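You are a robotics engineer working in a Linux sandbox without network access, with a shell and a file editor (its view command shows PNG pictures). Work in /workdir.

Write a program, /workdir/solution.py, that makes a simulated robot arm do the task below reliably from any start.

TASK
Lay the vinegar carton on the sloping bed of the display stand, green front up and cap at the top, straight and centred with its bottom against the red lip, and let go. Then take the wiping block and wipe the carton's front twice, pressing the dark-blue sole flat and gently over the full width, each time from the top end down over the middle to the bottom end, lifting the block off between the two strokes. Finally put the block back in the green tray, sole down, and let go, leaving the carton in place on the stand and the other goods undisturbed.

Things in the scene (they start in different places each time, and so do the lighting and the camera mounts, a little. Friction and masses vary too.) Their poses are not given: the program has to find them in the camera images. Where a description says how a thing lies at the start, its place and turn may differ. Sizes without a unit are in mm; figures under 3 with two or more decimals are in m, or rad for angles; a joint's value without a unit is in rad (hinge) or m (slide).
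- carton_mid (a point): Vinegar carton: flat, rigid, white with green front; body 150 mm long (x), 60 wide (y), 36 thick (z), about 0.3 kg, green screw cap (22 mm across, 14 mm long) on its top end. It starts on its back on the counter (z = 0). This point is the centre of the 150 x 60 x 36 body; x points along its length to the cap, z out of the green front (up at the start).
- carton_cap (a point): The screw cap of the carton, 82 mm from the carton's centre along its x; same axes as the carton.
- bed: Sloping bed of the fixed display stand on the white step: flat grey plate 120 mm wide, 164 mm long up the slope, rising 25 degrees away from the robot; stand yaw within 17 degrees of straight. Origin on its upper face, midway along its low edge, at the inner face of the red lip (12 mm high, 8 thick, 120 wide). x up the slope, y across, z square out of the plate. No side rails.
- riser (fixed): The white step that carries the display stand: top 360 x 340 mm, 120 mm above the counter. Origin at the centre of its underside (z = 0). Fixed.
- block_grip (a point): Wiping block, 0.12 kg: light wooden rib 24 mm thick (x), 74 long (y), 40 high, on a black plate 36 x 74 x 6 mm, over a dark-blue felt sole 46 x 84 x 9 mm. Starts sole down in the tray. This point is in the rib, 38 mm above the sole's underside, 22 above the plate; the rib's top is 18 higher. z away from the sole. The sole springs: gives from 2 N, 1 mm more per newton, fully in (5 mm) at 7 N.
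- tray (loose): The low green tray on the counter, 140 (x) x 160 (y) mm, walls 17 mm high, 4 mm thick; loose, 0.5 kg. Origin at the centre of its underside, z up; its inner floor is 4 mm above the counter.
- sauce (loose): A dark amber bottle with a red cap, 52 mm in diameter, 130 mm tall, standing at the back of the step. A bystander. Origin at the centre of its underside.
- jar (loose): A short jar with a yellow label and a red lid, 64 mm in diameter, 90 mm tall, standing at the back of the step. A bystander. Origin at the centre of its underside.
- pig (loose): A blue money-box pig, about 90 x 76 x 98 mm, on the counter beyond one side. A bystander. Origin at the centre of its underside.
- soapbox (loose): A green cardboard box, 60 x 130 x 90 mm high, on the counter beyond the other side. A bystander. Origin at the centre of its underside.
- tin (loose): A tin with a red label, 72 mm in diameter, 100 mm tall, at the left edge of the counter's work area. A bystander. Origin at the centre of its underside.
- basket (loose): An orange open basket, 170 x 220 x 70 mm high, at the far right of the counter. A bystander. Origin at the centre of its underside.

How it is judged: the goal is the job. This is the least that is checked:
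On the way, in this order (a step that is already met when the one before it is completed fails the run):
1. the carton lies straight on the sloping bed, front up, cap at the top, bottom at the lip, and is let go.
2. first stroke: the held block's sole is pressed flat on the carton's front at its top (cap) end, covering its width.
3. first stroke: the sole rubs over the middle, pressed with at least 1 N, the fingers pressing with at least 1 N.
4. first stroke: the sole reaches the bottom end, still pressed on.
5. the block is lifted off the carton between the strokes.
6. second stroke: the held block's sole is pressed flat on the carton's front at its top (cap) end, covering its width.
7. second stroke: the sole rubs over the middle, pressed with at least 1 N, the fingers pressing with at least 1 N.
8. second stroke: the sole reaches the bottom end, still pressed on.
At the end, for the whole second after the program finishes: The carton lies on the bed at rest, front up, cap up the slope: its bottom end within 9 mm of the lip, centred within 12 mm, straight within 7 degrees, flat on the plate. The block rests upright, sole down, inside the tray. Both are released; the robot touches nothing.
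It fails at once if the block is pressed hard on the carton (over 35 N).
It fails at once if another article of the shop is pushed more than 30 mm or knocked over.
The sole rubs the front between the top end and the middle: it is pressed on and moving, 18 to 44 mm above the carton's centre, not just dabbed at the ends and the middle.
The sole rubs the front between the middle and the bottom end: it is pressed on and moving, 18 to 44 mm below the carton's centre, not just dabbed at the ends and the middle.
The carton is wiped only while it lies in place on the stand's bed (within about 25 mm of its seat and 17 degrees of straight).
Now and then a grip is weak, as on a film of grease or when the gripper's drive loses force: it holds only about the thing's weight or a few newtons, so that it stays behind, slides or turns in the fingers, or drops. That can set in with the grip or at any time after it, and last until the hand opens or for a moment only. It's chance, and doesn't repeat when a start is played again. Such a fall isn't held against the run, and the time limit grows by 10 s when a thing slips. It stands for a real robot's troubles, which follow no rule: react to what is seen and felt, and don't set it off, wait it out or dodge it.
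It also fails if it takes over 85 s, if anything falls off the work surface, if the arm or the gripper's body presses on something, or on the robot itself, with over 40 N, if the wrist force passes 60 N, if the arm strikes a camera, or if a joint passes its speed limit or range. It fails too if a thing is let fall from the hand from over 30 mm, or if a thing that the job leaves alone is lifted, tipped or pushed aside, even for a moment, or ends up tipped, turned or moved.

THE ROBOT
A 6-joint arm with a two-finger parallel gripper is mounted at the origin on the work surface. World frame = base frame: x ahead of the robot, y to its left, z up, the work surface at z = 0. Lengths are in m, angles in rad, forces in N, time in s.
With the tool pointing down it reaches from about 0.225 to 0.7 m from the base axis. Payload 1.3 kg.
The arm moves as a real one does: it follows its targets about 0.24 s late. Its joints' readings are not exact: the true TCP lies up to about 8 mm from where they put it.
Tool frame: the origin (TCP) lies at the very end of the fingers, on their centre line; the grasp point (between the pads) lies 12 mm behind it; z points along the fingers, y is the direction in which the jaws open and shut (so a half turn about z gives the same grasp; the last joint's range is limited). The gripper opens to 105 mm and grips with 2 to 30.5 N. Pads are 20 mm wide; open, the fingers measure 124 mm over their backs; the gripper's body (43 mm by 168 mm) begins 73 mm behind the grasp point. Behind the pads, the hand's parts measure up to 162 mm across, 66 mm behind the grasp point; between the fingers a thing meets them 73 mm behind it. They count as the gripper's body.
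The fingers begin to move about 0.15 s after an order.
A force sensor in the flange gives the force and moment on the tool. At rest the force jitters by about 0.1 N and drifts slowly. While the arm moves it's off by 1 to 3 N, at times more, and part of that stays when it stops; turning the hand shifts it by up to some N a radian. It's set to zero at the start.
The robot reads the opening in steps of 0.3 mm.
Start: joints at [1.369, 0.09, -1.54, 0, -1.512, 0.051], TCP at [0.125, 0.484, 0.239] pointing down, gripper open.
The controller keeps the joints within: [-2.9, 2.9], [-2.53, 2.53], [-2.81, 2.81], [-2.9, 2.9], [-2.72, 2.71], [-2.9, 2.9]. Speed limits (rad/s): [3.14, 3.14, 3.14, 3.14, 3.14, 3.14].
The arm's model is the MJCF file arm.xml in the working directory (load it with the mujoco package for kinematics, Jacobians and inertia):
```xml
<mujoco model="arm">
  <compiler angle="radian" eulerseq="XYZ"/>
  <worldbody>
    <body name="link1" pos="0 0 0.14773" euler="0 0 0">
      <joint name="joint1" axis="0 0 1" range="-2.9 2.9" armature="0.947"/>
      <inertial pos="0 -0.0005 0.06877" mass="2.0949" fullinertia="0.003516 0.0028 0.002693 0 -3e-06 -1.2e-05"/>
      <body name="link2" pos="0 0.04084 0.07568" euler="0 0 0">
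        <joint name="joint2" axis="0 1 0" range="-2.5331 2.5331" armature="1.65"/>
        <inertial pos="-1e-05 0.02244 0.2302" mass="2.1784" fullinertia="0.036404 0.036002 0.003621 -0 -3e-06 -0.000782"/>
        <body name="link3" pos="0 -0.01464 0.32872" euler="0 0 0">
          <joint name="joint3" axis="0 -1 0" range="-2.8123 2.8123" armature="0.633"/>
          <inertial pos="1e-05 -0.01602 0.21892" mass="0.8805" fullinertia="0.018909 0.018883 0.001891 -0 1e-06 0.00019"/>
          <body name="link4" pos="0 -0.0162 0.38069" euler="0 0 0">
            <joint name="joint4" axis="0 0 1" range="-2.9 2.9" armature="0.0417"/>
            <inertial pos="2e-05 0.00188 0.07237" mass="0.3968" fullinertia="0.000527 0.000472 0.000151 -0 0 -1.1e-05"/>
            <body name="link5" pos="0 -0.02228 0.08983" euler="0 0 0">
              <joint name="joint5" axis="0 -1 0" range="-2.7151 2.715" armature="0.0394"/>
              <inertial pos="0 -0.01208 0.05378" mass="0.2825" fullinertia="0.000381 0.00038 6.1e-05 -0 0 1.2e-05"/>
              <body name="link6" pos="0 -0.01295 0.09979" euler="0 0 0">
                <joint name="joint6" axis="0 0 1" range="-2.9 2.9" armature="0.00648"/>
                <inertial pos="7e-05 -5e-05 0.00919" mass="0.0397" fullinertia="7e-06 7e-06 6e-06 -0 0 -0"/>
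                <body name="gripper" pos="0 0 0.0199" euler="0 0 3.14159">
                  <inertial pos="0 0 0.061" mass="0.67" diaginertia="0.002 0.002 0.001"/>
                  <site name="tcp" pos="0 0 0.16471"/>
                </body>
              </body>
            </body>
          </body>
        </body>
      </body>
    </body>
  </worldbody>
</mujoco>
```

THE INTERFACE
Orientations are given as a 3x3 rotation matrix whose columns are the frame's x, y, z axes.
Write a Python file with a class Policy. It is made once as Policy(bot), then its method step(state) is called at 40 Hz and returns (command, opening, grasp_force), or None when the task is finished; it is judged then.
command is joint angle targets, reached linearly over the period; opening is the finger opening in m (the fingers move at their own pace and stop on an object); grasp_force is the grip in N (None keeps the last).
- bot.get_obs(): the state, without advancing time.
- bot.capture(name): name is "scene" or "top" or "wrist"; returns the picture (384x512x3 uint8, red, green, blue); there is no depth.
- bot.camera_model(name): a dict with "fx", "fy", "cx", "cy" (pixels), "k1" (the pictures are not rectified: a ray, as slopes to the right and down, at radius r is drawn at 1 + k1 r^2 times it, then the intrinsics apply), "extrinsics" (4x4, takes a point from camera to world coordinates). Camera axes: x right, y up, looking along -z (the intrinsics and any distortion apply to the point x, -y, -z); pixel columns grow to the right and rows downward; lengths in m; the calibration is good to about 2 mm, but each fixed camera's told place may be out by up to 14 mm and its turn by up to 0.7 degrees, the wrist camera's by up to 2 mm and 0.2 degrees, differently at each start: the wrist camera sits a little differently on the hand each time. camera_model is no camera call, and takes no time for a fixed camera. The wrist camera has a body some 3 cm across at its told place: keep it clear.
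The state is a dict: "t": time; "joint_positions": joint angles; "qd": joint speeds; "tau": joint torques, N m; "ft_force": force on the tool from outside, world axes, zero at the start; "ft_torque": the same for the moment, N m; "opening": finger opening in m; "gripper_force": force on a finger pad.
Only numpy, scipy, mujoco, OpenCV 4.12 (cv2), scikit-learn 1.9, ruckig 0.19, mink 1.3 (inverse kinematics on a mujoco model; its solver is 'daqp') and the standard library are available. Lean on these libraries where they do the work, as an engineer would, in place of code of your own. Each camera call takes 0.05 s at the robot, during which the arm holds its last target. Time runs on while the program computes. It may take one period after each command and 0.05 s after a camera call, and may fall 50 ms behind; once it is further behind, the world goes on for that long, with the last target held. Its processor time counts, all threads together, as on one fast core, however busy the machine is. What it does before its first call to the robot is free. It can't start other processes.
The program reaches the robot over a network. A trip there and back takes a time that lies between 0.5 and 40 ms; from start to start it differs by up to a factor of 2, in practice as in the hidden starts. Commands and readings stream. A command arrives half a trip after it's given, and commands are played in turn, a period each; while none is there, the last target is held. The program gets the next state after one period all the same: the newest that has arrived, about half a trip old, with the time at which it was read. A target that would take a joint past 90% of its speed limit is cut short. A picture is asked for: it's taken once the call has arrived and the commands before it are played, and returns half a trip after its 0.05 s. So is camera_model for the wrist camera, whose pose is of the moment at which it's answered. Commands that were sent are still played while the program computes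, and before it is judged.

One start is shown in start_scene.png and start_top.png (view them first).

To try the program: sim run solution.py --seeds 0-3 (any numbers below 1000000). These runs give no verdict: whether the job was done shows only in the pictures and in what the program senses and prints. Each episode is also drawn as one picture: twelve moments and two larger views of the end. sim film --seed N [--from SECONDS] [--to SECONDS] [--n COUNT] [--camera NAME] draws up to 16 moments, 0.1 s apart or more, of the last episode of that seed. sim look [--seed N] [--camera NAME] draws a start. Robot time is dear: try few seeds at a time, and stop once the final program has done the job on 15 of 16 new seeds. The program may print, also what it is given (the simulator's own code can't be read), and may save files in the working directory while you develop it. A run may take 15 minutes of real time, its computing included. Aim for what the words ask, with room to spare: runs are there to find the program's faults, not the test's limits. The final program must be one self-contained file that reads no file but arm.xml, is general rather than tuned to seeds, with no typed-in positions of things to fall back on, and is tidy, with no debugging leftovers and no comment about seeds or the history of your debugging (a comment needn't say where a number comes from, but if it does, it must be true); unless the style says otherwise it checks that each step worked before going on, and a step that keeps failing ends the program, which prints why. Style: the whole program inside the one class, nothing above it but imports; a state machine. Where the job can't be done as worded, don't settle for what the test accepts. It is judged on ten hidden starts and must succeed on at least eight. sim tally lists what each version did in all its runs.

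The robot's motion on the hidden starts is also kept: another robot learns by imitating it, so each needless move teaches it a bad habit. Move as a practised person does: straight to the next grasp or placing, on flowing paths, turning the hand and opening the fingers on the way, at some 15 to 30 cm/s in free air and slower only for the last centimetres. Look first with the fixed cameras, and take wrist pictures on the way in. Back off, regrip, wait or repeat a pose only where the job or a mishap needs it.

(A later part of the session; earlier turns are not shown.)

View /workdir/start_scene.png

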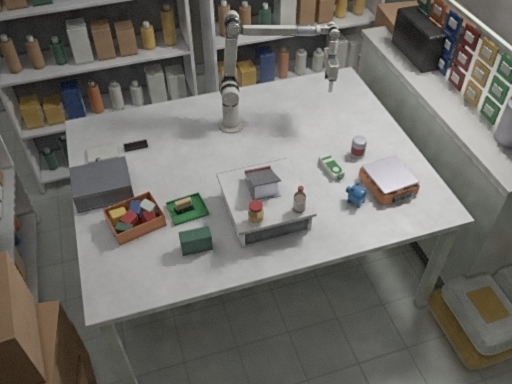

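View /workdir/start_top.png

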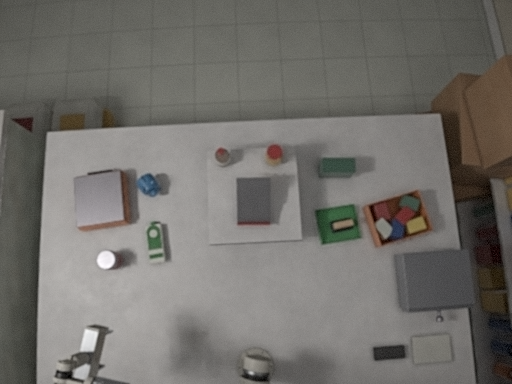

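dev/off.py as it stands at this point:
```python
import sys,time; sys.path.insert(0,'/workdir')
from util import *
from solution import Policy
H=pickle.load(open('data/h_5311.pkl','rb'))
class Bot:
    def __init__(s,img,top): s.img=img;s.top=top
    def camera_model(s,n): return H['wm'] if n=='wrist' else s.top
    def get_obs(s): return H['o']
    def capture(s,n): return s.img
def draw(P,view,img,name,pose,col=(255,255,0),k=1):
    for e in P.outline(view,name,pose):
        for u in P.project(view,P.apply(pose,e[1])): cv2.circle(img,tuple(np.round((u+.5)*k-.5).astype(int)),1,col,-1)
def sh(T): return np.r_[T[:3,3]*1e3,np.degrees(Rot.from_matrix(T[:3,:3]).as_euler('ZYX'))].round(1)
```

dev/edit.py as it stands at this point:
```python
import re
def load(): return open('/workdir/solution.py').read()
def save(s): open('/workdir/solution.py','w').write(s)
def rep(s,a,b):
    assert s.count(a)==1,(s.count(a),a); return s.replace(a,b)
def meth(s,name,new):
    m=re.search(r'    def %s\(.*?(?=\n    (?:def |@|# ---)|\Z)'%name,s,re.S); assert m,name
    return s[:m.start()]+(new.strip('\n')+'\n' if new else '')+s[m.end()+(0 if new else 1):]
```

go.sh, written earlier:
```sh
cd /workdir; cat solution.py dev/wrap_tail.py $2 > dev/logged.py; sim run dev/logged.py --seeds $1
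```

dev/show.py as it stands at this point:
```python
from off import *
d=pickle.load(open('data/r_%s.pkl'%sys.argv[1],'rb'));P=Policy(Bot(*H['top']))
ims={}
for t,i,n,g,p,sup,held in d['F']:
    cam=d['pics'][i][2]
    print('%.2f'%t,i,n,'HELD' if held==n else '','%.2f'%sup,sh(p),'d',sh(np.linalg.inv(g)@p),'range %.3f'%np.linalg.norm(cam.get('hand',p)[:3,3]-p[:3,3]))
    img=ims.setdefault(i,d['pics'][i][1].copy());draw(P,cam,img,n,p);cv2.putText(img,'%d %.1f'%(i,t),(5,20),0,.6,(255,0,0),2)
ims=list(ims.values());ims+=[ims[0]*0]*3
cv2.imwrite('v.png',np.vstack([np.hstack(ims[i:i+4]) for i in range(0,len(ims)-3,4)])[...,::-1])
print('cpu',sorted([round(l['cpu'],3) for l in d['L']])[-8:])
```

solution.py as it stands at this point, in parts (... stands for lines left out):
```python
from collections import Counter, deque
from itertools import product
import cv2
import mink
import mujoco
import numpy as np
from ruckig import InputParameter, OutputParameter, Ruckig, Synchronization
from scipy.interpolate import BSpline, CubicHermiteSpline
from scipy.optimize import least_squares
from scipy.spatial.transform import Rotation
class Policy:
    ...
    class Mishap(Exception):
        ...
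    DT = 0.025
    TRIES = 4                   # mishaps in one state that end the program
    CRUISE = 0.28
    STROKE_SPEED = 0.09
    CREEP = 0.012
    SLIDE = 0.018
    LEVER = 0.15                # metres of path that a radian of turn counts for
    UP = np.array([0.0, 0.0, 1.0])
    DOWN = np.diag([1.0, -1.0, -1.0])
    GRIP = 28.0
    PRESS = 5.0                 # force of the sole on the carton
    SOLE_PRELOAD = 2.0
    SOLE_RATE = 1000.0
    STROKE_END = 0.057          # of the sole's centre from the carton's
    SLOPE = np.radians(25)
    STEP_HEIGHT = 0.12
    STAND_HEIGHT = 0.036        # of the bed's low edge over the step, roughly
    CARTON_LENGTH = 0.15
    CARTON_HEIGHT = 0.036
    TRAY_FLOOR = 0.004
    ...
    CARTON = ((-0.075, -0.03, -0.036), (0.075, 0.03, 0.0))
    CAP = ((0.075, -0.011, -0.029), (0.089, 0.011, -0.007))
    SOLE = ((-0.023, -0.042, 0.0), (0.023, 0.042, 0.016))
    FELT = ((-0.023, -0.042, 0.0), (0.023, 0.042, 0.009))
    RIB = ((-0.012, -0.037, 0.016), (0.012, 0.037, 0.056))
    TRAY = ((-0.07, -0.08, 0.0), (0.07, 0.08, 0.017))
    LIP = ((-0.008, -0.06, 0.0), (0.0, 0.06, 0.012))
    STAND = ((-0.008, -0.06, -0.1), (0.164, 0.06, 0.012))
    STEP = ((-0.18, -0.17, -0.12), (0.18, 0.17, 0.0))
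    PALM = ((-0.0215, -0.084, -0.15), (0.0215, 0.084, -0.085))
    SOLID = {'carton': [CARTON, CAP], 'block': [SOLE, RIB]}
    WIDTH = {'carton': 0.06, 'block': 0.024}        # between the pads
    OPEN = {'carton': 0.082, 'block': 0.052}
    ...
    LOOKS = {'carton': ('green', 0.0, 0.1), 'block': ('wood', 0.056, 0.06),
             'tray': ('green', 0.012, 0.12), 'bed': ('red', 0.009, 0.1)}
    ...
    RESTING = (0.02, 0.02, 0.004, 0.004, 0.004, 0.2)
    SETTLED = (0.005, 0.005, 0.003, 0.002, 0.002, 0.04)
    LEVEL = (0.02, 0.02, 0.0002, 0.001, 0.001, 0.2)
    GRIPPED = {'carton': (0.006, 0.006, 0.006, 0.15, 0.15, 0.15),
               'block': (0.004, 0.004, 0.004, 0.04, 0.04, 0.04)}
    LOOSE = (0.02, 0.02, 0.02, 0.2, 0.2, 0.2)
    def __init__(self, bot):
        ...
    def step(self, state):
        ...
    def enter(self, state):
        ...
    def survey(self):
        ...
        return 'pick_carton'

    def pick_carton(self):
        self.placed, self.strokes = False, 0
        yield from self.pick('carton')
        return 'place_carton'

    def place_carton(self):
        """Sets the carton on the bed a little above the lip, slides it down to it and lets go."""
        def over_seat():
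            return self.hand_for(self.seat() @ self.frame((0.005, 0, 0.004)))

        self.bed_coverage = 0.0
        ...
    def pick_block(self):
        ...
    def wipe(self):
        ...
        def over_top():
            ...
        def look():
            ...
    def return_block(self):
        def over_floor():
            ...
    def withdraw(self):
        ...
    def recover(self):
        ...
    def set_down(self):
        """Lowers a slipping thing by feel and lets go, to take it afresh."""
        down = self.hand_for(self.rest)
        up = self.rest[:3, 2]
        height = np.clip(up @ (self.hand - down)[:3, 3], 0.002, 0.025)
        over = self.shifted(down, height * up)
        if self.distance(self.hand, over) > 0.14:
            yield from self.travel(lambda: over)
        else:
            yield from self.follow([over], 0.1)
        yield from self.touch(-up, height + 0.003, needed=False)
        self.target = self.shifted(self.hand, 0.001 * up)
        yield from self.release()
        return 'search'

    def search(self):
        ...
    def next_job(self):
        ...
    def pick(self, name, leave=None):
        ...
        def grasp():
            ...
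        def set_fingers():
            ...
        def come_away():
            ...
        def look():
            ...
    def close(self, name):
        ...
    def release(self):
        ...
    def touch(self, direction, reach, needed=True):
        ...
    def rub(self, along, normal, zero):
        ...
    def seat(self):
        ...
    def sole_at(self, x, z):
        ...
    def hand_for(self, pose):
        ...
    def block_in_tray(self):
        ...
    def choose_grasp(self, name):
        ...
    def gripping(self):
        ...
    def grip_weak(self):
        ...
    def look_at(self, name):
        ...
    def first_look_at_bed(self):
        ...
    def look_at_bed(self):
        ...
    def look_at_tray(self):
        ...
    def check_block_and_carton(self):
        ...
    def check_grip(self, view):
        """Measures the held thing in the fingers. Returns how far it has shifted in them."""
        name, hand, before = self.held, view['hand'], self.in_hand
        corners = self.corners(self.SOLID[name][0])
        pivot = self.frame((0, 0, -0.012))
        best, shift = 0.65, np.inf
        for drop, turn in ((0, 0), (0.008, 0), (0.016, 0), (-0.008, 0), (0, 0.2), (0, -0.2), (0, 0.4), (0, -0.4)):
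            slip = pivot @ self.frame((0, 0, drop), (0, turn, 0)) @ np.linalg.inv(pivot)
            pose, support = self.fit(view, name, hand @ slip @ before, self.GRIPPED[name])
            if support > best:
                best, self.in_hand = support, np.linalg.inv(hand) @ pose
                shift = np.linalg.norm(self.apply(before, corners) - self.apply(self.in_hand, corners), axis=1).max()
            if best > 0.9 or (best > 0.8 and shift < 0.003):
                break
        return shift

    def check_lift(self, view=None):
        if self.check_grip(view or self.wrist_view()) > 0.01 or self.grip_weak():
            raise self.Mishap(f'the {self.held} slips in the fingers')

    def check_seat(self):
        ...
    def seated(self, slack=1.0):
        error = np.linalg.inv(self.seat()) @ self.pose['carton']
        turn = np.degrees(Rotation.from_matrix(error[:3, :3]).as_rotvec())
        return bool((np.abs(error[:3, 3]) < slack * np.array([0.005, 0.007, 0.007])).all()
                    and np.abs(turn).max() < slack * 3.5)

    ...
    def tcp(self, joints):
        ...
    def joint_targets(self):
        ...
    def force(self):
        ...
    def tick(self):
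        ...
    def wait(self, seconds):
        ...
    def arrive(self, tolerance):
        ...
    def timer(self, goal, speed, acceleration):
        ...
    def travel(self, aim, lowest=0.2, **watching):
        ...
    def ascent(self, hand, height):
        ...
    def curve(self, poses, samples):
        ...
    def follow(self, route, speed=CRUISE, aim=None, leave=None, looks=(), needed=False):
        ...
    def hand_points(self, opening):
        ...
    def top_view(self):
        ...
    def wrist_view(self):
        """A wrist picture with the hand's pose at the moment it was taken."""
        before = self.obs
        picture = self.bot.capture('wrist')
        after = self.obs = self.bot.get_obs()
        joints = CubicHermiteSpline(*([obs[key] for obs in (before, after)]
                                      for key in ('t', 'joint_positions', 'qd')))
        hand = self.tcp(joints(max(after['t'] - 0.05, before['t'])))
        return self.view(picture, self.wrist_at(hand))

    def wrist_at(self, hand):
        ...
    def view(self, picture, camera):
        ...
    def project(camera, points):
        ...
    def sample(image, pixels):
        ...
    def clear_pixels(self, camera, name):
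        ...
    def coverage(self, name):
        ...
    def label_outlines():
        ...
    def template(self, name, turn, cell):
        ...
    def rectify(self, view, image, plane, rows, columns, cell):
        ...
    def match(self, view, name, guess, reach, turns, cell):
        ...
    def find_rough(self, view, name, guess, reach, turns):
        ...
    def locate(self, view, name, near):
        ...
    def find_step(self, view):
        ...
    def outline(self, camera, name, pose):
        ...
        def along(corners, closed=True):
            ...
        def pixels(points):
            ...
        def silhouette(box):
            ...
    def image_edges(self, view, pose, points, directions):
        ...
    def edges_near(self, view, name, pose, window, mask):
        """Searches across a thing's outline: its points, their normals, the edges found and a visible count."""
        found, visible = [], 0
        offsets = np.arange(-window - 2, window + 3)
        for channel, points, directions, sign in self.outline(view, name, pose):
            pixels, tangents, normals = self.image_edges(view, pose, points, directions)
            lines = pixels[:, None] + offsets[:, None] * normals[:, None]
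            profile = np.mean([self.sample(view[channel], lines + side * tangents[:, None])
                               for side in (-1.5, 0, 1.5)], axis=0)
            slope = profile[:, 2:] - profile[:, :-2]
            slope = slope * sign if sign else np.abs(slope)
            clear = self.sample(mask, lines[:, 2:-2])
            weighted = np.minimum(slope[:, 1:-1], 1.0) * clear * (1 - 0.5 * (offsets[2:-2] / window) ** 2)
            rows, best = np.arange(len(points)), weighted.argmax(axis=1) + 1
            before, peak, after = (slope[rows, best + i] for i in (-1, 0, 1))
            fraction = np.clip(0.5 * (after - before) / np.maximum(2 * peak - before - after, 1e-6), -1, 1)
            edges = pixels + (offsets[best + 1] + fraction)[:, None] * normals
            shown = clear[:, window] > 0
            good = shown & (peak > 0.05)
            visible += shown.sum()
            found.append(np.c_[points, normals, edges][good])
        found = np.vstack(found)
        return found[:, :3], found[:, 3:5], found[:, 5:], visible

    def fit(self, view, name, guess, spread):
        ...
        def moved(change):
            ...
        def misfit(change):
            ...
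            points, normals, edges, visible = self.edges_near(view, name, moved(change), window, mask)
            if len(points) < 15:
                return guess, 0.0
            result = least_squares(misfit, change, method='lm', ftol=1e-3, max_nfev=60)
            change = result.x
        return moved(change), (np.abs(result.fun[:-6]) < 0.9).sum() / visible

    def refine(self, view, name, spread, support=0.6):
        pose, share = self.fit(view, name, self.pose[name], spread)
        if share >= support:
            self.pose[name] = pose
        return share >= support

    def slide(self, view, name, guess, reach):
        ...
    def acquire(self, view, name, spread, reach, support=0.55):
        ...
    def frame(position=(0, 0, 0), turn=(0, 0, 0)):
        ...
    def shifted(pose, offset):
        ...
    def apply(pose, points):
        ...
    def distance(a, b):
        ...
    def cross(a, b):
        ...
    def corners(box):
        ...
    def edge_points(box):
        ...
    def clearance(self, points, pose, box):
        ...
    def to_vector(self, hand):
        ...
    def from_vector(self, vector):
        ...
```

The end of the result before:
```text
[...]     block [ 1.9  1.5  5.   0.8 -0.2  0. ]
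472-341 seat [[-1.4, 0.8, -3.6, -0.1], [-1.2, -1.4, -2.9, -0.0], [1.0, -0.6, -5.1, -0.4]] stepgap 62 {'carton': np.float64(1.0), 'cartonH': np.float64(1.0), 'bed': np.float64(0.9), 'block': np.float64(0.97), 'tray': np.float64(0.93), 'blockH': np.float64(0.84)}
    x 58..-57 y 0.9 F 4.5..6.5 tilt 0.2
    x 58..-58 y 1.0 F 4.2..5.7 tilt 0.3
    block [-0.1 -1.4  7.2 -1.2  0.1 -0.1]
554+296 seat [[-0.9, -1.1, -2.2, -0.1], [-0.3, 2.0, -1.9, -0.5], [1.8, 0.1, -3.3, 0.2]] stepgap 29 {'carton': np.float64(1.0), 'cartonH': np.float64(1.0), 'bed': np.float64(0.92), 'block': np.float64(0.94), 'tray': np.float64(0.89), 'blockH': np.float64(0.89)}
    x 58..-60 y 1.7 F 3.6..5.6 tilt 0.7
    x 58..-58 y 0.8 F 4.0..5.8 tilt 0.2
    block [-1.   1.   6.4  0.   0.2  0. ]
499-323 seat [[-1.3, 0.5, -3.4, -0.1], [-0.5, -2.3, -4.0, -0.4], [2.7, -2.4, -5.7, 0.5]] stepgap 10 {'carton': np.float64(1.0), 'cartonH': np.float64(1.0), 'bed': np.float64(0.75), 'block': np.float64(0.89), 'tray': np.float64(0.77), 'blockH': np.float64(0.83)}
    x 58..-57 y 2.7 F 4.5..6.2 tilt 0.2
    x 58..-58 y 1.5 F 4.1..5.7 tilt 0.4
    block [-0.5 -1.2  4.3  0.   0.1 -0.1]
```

```bash
cd /workdir; cat > dev/cal.py <<'E'
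from off import *
from scipy.optimize import least_squares
P=Policy(Bot(*H['top']))
def label(w,r,cx,top,b,s0,s1):
    a=np.linspace(-np.pi/2,np.pi/2,17);arch=np.c_[top-w+w*np.cos(a),w*np.sin(a)]
    a=np.linspace(0,-2*np.pi,24,endpoint=False)
    return [np.vstack([arch,(b,w),(b,-w)]),np.c_[cx+r*np.cos(a),r*np.sin(a)],np.array([(s0,-w),(s0,w),(s1,w),(s1,-w)])]
x0=np.array([.0276,.0155,.0401,.0738,-.0242,-.0404,-.059])
rows=[]
for k in '561+289 534+302 492-355 552-330 525-235 472-341 554+296 499-323'.split():
    d=pickle.load(open('data/r_%s.pkl'%k,'rb'));z=[]
    for t,i,n,g,p,sup,held in d['F']:
        if n!='carton' or held=='block':continue
        _,img,cam,op,P.held,P.in_hand=d['pics'][i];P.obs={'opening':op};v=P.view(img,cam)
        p,_=P.fit(v,n,p,P.LOOSE);pts,nm,ed,_=P.edges_near(v,n,p,3,P.clear_pixels(v,n))
        dep=np.linalg.norm(cam['extrinsics'][:3,3]-p[:3,3])
        gap=((ed-P.project(v,P.apply(p,pts)))*nm).sum(1)*dep/302*1e3
        X,Y=pts[:,0],pts[:,1];rad=np.hypot(X-.0401,Y)
        grp=[(abs(abs(Y)-.0276)<1e-5),rad<.016,(X>.05)&(rad>.016),abs(X+.0242)<1e-5,abs(X+.0404)<1e-5,abs(X+.059)<1e-5]
        rows.append([i,dep]+[np.median(gap[g]) if g.any() else np.nan for g in grp]);z.append(round(p[2,3]*1e3,1))
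    print(k,z[:2])
rows=np.array(rows)
for i in np.unique(rows[:,0]): print(np.nanmean(rows[rows[:,0]==i],0))
E
python dev/cal.py 2>/dev/null; python dev/show.py 534+302 | cut -c1-130
```

View /workdir/v.png

```text
561+289 [np.float64(34.8), np.float64(35.5)]
534+302 [np.float64(33.8), np.float64(33.5)]
492-355 [np.float64(36.8), np.float64(35.2)]
552-330 [np.float64(35.6), np.float64(34.7)]
525-235 [np.float64(35.9), np.float64(36.3)]
472-341 [np.float64(37.7), np.float64(37.1)]
554+296 [np.float64(36.2), np.float64(34.1)]
499-323 [np.float64(36.8), np.float64(35.2)]
[1.     0.3226 0.0169 0.1202 0.0343 0.0275 0.3062 0.1033]
[ 2.      0.2547  0.0782  0.034  -0.0719  0.0043  0.2009  0.1329]
[ 3.      0.1455  0.0182 -0.042  -0.0383 -0.0743 -0.0429     nan]
[ 4.      0.1456  0.0189 -0.0379 -0.0326 -0.0702 -0.0465     nan]
[ 5.      0.1456  0.0113 -0.0479 -0.0247 -0.0786 -0.0543     nan]
[ 6.      0.1742  0.0251 -0.0204 -0.0269 -0.0075  0.2297  0.0748]
1.97 1 carton  0.76 [547.9 321.7  31.4  27.9  -0.    0. ] d [ 0.5 -1.5 -4.6 -2.1 -0.   0. ] range 0.211
2.58 2 carton  0.94 [542.  326.7  32.9  28.2  -0.    0. ] d [-2.9  7.2  1.5  0.3 -0.  -0. ] range 0.100
4.31 3 carton HELD 1.00 [538.2 325.7  77.2  28.3  -0.1  -0. ] d [-0.9  1.   7.   0.1 -0.7 -0. ] range 0.019
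5.54 4 carton HELD 1.00 [567.2 215.5 309.8  19.8 -11.1  -0.8] d [ 0. -0.  0. -0.  0. -0.] range 0.019
5.54 4 bed  0.80 [575.9  77.6 155.2   8.7 -25.   -0.1] d [ 0.8  4.5  3.8 -0.2 -0.  -0.2] range 0.194
6.22 5 carton HELD 1.00 [605.   91.6 282.8   9.5 -24.4  -0.2] d [-0.  0. -0.  0.  0. -0.] range 0.019
6.22 5 bed  0.98 [578.2  77.5 155.4   9.1 -25.   -0.1] d [ 2.1 -0.4 -0.8  0.4 -0.   0.2] range 0.117
8.73 6 carton  0.91 [628.8  85.6 219.1   9.  -26.   -1.5] d [ 1.4  0.  -0.9 -0.2 -0.8 -1.5] range 0.017
8.73 6 bed  0.73 [576.7  77.7 158.3   9.2 -25.1  -0.1] d [-0.1  0.4  3.3  0.  -0.   0. ] range 0.086
10.03 7 block  0.73 [ 510.  -266.9    0.9    5.6    0.    -0. ] d [-0.9 -0.3 -2.3 -4.9  0.  -0. ] range 0.246
10.03 7 tray  0.98 [ 492.5 -271.4   -2.4    6.3    0.    -0. ] d [-0.4 -0.2  0.7 -1.2  0.  -0. ] range 0.254
10.63 8 block  0.98 [ 516.9 -264.1    1.6    7.3   -0.1   -0. ] d [ 7.1  2.1  0.7  1.6 -0.1 -0. ] range 0.147
12.37 9 block HELD 0.93 [ 514.5 -261.2   39.2    8.4    0.2    0.1] d [ 0.6  1.4  4.9  1.1 -0.3 -0.2] range 0.024
14.10 10 block HELD 0.95 [627.4  36.6 294.5   8.2 -22.   -0.1] d [ 0.3  0.1  1.6 -0.7  0.1  0.9] range 0.022
14.10 10 bed  0.66 [582.2  80.4 156.2   8.8 -25.1  -0. ] d [ 4.4  1.8 -4.4 -0.4  0.  -0.2] range 0.169
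14.10 10 carton  0.72 [634.4  91.1 216.6   8.6 -26.   -1.5] d [ 4.6  4.7 -5.  -0.3  0.  -0.2] range 0.115
17.51 11 block HELD 0.95 [589.9  85.2 230.5   8.6 -26.1  -1.1] d [ 0.1 -0.   0.2 -0.1 -0.1  0.4] range 0.022
21.22 12 block HELD 0.95 [563.   79.3 220.3   8.7 -25.   -1.3] d [-0.   0.1  0.1 -0.1  0.   0.2] range 0.022
21.22 12 bed  0.85 [578.8  77.8 160.7   9.2 -25.1  -0.1] d [-1.4 -2.1  5.7  0.4 -0.   0.2] range 0.083
21.22 12 carton  0.97 [633.7  87.4 221.4   9.4 -26.   -1.5] d [ 0.9 -3.8 -1.3  0.7 -0.   0.3] range 0.083
22.83 13 block HELD 0.93 [ 495.4 -262.1  120.4    7.2   -1.    -0.6] d [-0.3 -0.2 -0.2  0.7 -0.1 -0.4] range 0.022
22.83 13 tray  0.85 [ 499.7 -269.3   -2.4    7.3    0.    -0. ] d [ 1.1 -0.  -0.   0.9  0.  -0. ] range 0.145
24.87 14 block  0.99 [ 500.6 -270.9    6.3    6.    -0.1   -0. ] d [ 0.6 -0.6 -0.3 -1.2 -0.1  0. ] range 0.105
cpu [0.026, 0.026, 0.03, 0.032, 0.034, 0.034, 0.037, 0.125]
```

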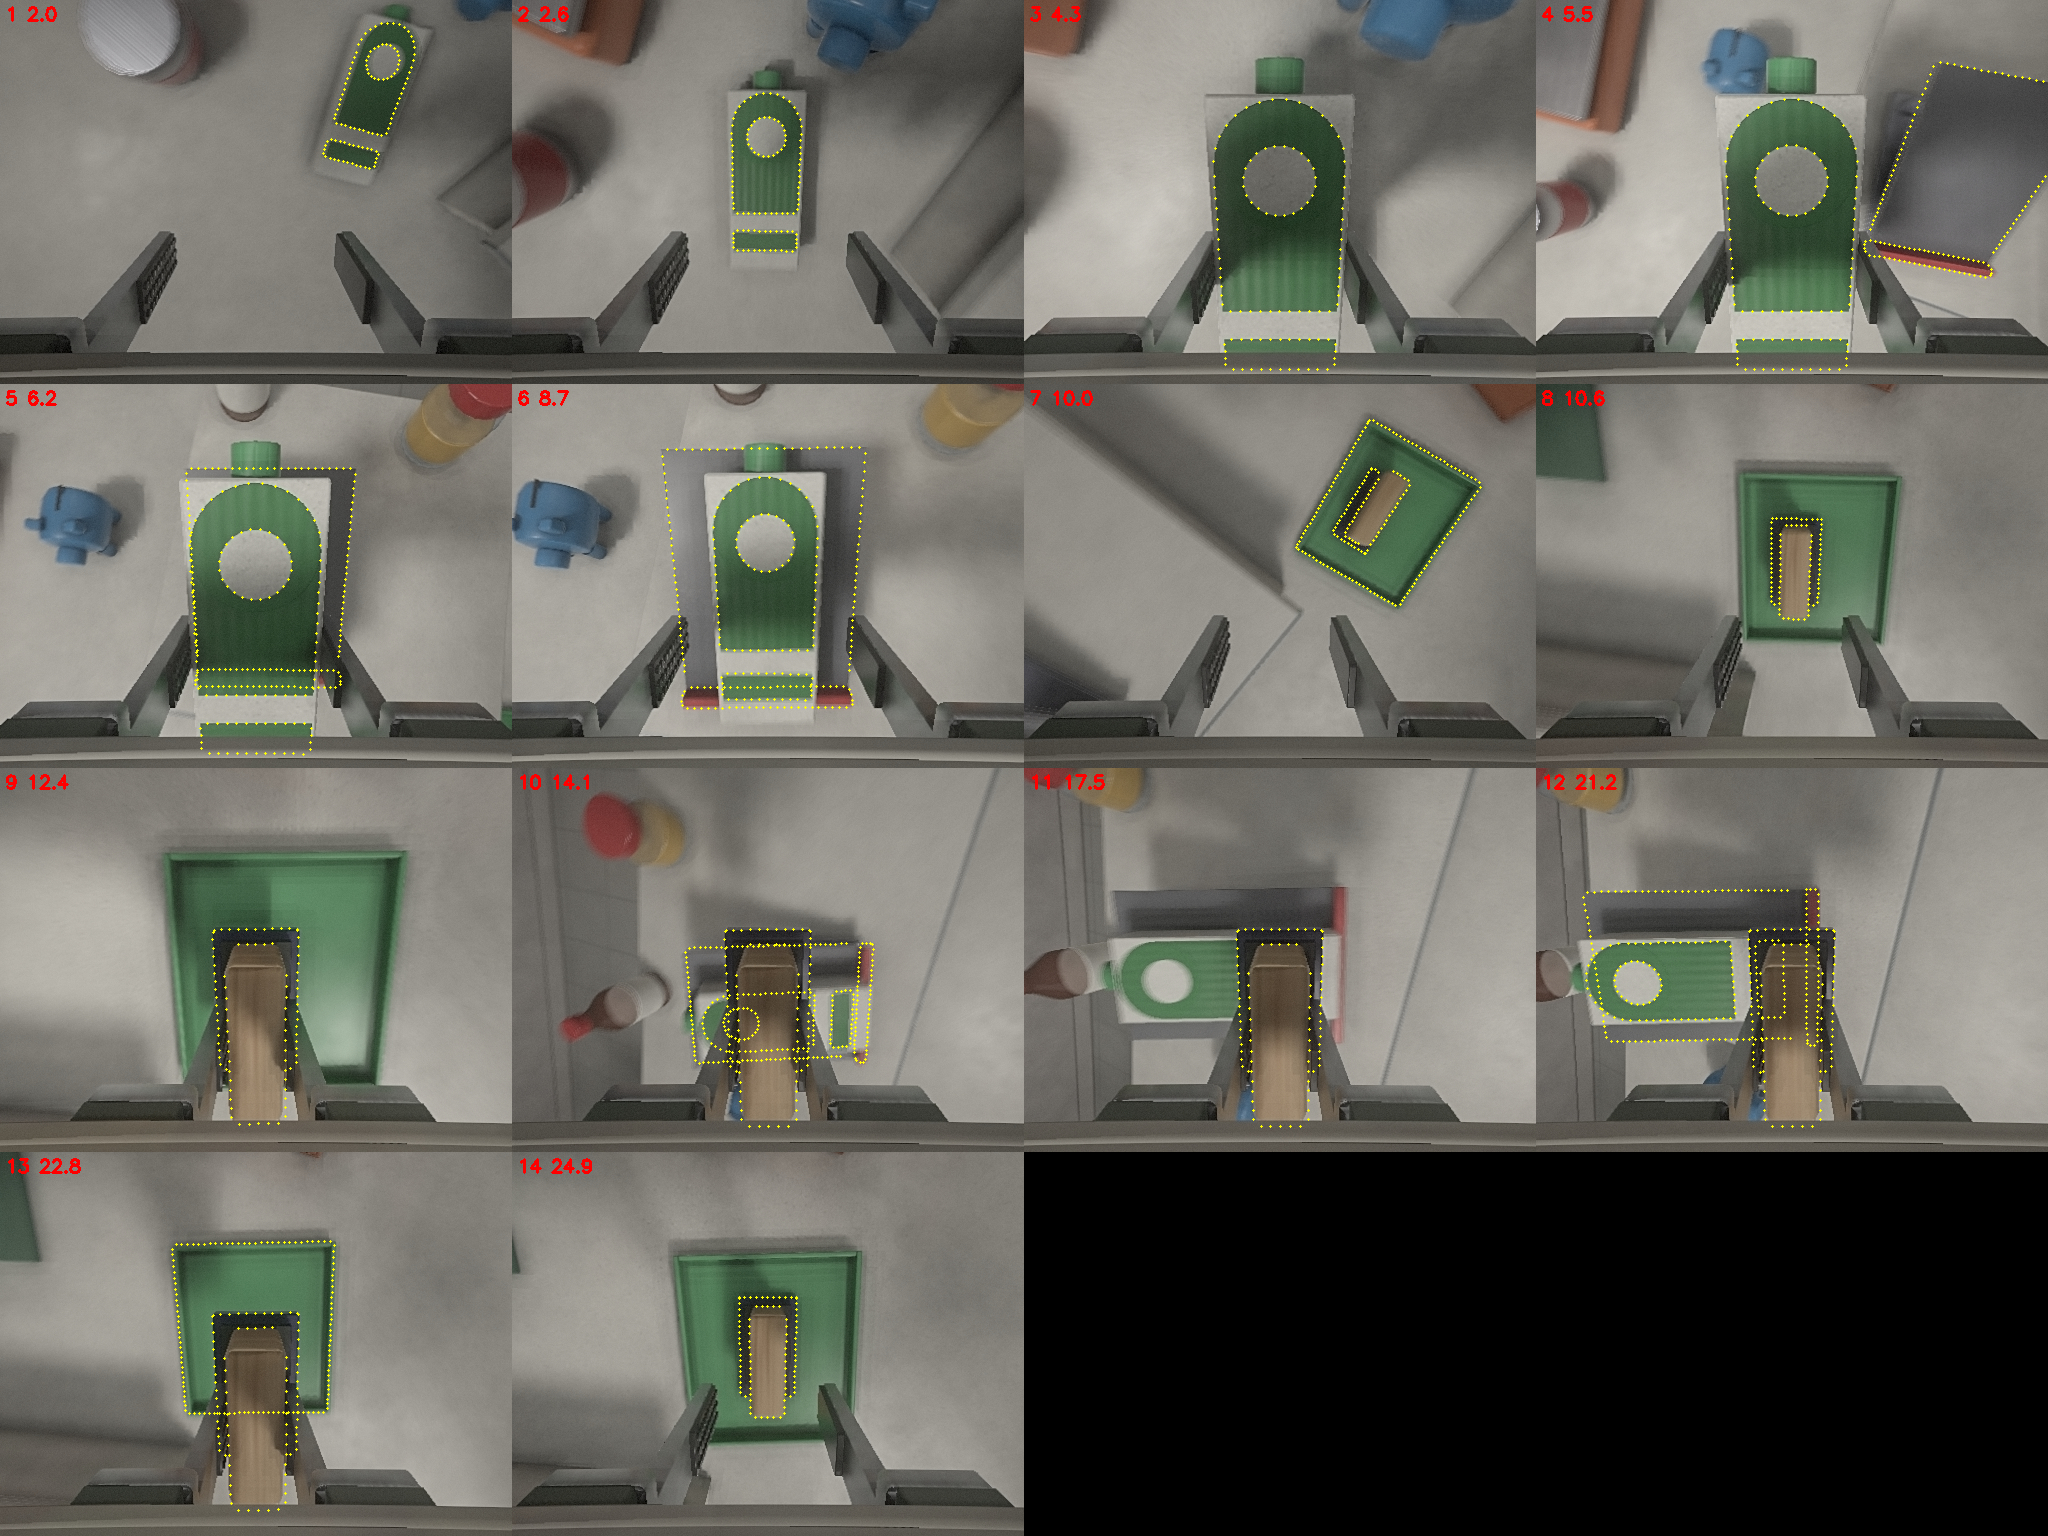

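```bash
cd /workdir; cat > dev/lag.py <<'E'
from off import *
for k in sys.argv[1:]:
    d=pickle.load(open('data/r_%s.pkl'%k,'rb'));L=d['L'];T=np.array([l['t'] for l in L]);Hs=np.array([l['hand'] for l in L])
    def vel(t,p):
        j=np.searchsorted(T,t-.05);a,b=j-2,j
        b=min(b,len(L)-1);return ((Hs[b]@np.linalg.inv(Hs[a])@p)[:3,3]-p[:3,3])/(T[b]-T[a])
    out=[]
    for name in ('carton','block'):
        F=[f for f in d['F'] if f[2]==name][:3]
        tc=[l for l in L if l['held']==name][0]
        true=tc['hand']@np.linalg.inv(d['pics'][F[2][1]][2]['hand'])@F[2][4]
        v1,v2=vel(F[0][0],F[0][4]),vel(F[1][0],F[1][4]);dv=v1-v2
        out+=[(F[0][4]-F[1][4])[:3,3]@dv/(dv@dv),(F[1][4]-true)[2,3]/v2[2]]
    print(k,(np.array(out)*1e3).round(0),v1.round(2),v2.round(2))
E
python dev/lag.py 561+289 534+302 492-355 552-330 525-235 472-341 554+296 499-323 426+410 484-296 502-262
```

```text
561+289 [ 7. 16. -2. -6.] [-0.22 -0.12 -0.09] [-0.01 -0.07 -0.23]
534+302 [17. 30. 22. 21.] [-0.22 -0.13 -0.08] [-0.02 -0.07 -0.23]
492-355 [11. 22.  6. 14.] [-0.21  0.12 -0.09] [-0.03  0.06 -0.24]
552-330 [ 16.  14.   0. -12.] [-0.2   0.06 -0.1 ] [-0.02  0.05 -0.23]
525-235 [ 7. 13.  0.  6.] [-0.23  0.04 -0.09] [-0.03  0.04 -0.24]
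472-341 [16. 12.  0. 15.] [-0.16  0.19 -0.09] [-0.01  0.09 -0.23]
554+296 [11. 26.  5. 12.] [-0.16 -0.13 -0.1 ] [ 0.01 -0.06 -0.23]
499-323 [ 9. 23. -3.  9.] [-0.24  0.11 -0.08] [-0.03  0.06 -0.24]
426+410 [15. 20. 11.  9.] [-0.19 -0.15 -0.08] [-0.02 -0.08 -0.22]
484-296 [16. 21.  5. 14.] [-0.13  0.16 -0.1 ] [ 0.01  0.08 -0.23]
502-262 [ 9. 13. -4.  6.] [-0.15  0.18 -0.09] [ 0.01  0.07 -0.22]
```

```bash
cd /workdir; cat > dev/e5.py <<'E'
from edit import *
s=load()
s=rep(s,"joints(max(after['t'] - 0.05, before['t']))","joints(after['t'] - self.PICTURE_AGE)")
s=rep(s,"    TRIES = 4 ","    PICTURE_AGE = 0.062         # of the middle of its exposure, when a picture arrives\n    TRIES = 4 ")
s=rep(s,"""            slope = profile[:, 2:] - profile[:, :-2]
""","""            profile = gaussian_filter1d(profile, 0.7 if name == self.held else 1.4, mode='nearest')
            slope = profile[:, 2:] - profile[:, :-2]
""")
s=rep(s,"(peak > 0.05)","(peak > 0.03)")
s=rep(s,"from scipy.optimize","from scipy.ndimage import gaussian_filter1d\nfrom scipy.optimize")
s=rep(s,"""                shift = np.linalg.norm(self.apply(before, corners) - self.apply(self.in_hand, corners), axis=1).max()
""","""                moves = self.apply(self.in_hand, corners) - self.apply(before, corners)
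                shift = max(np.abs(moves[:, 0]).max(), moves[:, 2].max())
""")
s=rep(s,"Returns how far it has shifted in them.","Returns how far it has slid along or out of them.")
s=rep(s,"self.wrist_view()) > 0.01 or","self.wrist_view()) > 0.007 or")
s=rep(s,"np.array([0.005, 0.007, 0.007])","np.array([0.005, 0.007, 0.009])")
s=rep(s,"def refine(self, view, name, spread, support=0.6):","def refine(self, view, name, spread, support=0.5):")
s=rep(s,"height + 0.003, needed","height + 0.006, needed")
save(s)
E
python dev/e5.py; cat > dev/t4.py <<'E'
from off import *
P=Policy(Bot(*H['top']))
for k in sys.argv[1:]:
  d=pickle.load(open('data/r_%s.pkl'%k,'rb'));o=[]
  for t,i,n,g,p,sup,held in d['F']:
    _,img,cam,op,P.held,P.in_hand=d['pics'][i];P.obs={'opening':op};v=P.view(img,cam)
    P.pose=[l for l in d['L'] if l['t']<=t][-1]['pose']
    q,su=P.fit(v,n,g,P.GRIPPED[n] if held==n else P.LEVEL if n=='tray' else P.RESTING);o.append('%s%d %.2f>%.2f'%(n[:2],i,sup,su))
  print(k,' | '.join(o))
E
python dev/t4.py 534+302 499-323 554+296 552-330
cat > dev/fault.py <<'E'

# (state, seconds into the n-th visit) chosen from the order of the carton's start
def _fault(s,r):
    if not hasattr(s,'plan'): s.plan=None;s.t0=None
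    if s.plan is None and 'carton' in s.pose:
        key='%03d%+04d'%tuple(int(v*1e3) for v in s.pose['carton'][:2,3]); s.plan=PLANS.get(key,('x',0,0))
    if s.plan and s.t0 is None:
        st,n,dt=s.plan;v=[t for t,x in s.E if x==st]
        if len(v)>n and s.state==st and s.obs['t']>v[n]+dt: s.t0=s.obs['t'];print('inject',s.plan,round(s.t0,1),sh(s.hand))
    if s.t0 is not None and s.obs['t']<s.t0+.4 and s.held: return r[0],s.WIDTH[s.held]+.005,r[2]
    return r
Policy.fault=_fault
PLANS={'534+302':('place_carton',0,1.6),'492-355':('place_carton',0,0.2),'552-330':('wipe',0,1.7),'525-235':('wipe',1,0.1)}
E
bash dev/go.sh 100-103 dev/fault.py | grep -v drawn
```

```text
534+302 ca1 0.76>0.77 | ca2 0.94>0.94 | ca3 1.00>1.00 | ca4 1.00>1.00 | be4 0.80>0.77 | ca5 1.00>1.00 | be5 0.98>0.98 | ca6 0.91>0.94 | be6 0.73>0.76 | bl7 0.73>0.75 | tr7 0.98>1.00 | bl8 0.98>0.96 | bl9 0.93>0.93 | bl10 0.95>0.91 | be10 0.66>0.65 | ca10 0.72>0.85 | bl11 0.95>0.95 | bl12 0.95>0.98 | be12 0.85>0.84 | ca12 0.97>0.99 | bl13 0.93>0.93 | tr13 0.85>1.00 | bl14 0.99>0.94
499-323 ca1 1.00>1.00 | ca2 1.00>1.00 | ca3 1.00>1.00 | ca4 1.00>1.00 | be4 0.96>0.96 | ca5 1.00>1.00 | be5 1.00>1.00 | ca6 1.00>1.00 | be6 0.91>0.90 | bl7 0.89>0.74 | tr7 0.77>0.94 | bl8 1.00>0.99 | bl9 0.85>0.84 | bl10 0.85>0.84 | be10 0.92>0.89 | ca10 1.00>1.00 | bl11 0.83>0.94 | bl12 0.83>0.94 | be12 0.75>0.76 | ca12 1.00>1.00 | bl13 0.83>0.85 | tr13 0.84>0.97 | bl14 1.00>1.00
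554+296 ca1 1.00>1.00 | ca2 1.00>1.00 | ca3 1.00>1.00 | ca4 1.00>1.00 | be4 1.00>1.00 | ca5 1.00>1.00 | be5 1.00>1.00 | ca6 1.00>1.00 | be6 1.00>1.00 | bl7 1.00>0.95 | tr7 0.96>0.92 | bl8 0.94>0.94 | bl9 0.96>0.96 | bl10 0.89>0.89 | be10 0.92>0.92 | ca10 1.00>1.00 | bl11 0.91>0.89 | bl12 0.93>0.93 | be12 0.95>0.88 | ca12 1.00>1.00 | bl13 1.00>1.00 | tr13 0.89>0.97 | bl14 0.98>0.98
552-330 ca1 1.00>1.00 | ca2 1.00>1.00 | ca3 0.98>0.98 | ca4 0.98>0.98 | be4 0.97>0.95 | ca5 0.98>0.98 | be5 0.95>0.95 | ca6 1.00>1.00 | be6 0.99>0.97 | bl7 1.00>0.99 | tr7 0.92>0.88 | bl8 1.00>0.99 | bl9 0.70>0.89 | bl9 0.79>0.79 | bl9 0.85>0.81 | bl9 0.91>0.91 | bl10 0.85>0.87 | be10 0.93>0.93 | ca10 1.00>1.00 | bl11 0.89>0.91 | bl12 0.89>0.91 | be12 0.89>0.93 | ca12 1.00>1.00 | bl13 0.92>0.94 | tr13 0.62>0.70 | bl14 0.99>0.98
seed 100: ran (10.98 s, 0.27 s of it while the program computed)
  peaks (forces smoothed over 0.04 s; joint_speed as a share of its limit): {'wrist_N': 3.54, 'joint_speed': 0.3}
  printed:
    inject ('place_carton', 0, 1.6) 5.2 [555.1, 276.9, 277.3, 24.4, -4.6, 179.5]
    6.0 s, place_carton: the carton slipped out of the fingers
    Giving up: the carton does not lie right side up anywhere in view.
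    log 534+302 [(0.0, 'survey'), (0.2, 'pick_carton'), (3.6, 'place_carton'), (6.0, 'recover'), (6.6, 'search'), (9.6, 'end')]
seed 101: ran (31.32 s, 0.12 s of it while the program computed)
  peaks (forces smoothed over 0.04 s; joint_speed as a share of its limit): {'wrist_N': 8.62, 'joint_speed': 0.28}
  printed:
    inject ('place_carton', 0, 0.2) 5.4 [489.1, -353.0, 25.3, 16.2, -0.0, 180.0]
    5.8 s, place_carton: the carton slips in the fingers
    6.1 s, set_down: the carton slipped out of the fingers
    Done after 30.0 s.
    log 492-355 [(0.0, 'survey'), (0.2, 'pick_carton'), (5.2, 'place_carton'), (5.9, 'recover'), (5.9, 'set_down'), (6.1, 'recover'), (6.7, 'search'), (6.8, 'pick_carton'), (8.2, 'place_carton'), (13.0, 'pick_block'), (16.5, 'wipe'), (21.7, 'wipe'), (25.5, 'return_block'), (29.0, 'withdraw'), (30.0, 'end')]
seed 102: stopped at 23.57 s: the force at the wrist passed 60 N (23.57 s, 0.33 s of it while the program computed)
  peaks (forces smoothed over 0.04 s; joint_speed as a share of its limit): {'wrist_N': 60.73, 'joint_speed': 0.68}
  printed:
    inject ('wipe', 0, 1.7) 15.6 [522.9, 213.1, 269.5, 105.7, 0.7, 169.5]
    16.0 s, wipe: the block slips in the fingers
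    16.4 s, set_down: the block slipped out of the fingers
seed 103: stopped at 26.55 s: the force at the wrist passed 60 N (26.55 s, 0.23 s of it while the program computed)
  peaks (forces smoothed over 0.04 s; joint_speed as a share of its limit): {'wrist_N': 60.62, 'joint_speed': 0.68}
  printed:
    inject ('wipe', 1, 0.1) 18.7 [555.4, 61.5, 216.8, 83.1, 0.7, 155.5]
    19.1 s, wipe: the block slips in the fingers
    19.3 s, set_down: the block slipped out of the fingers
4 run
```

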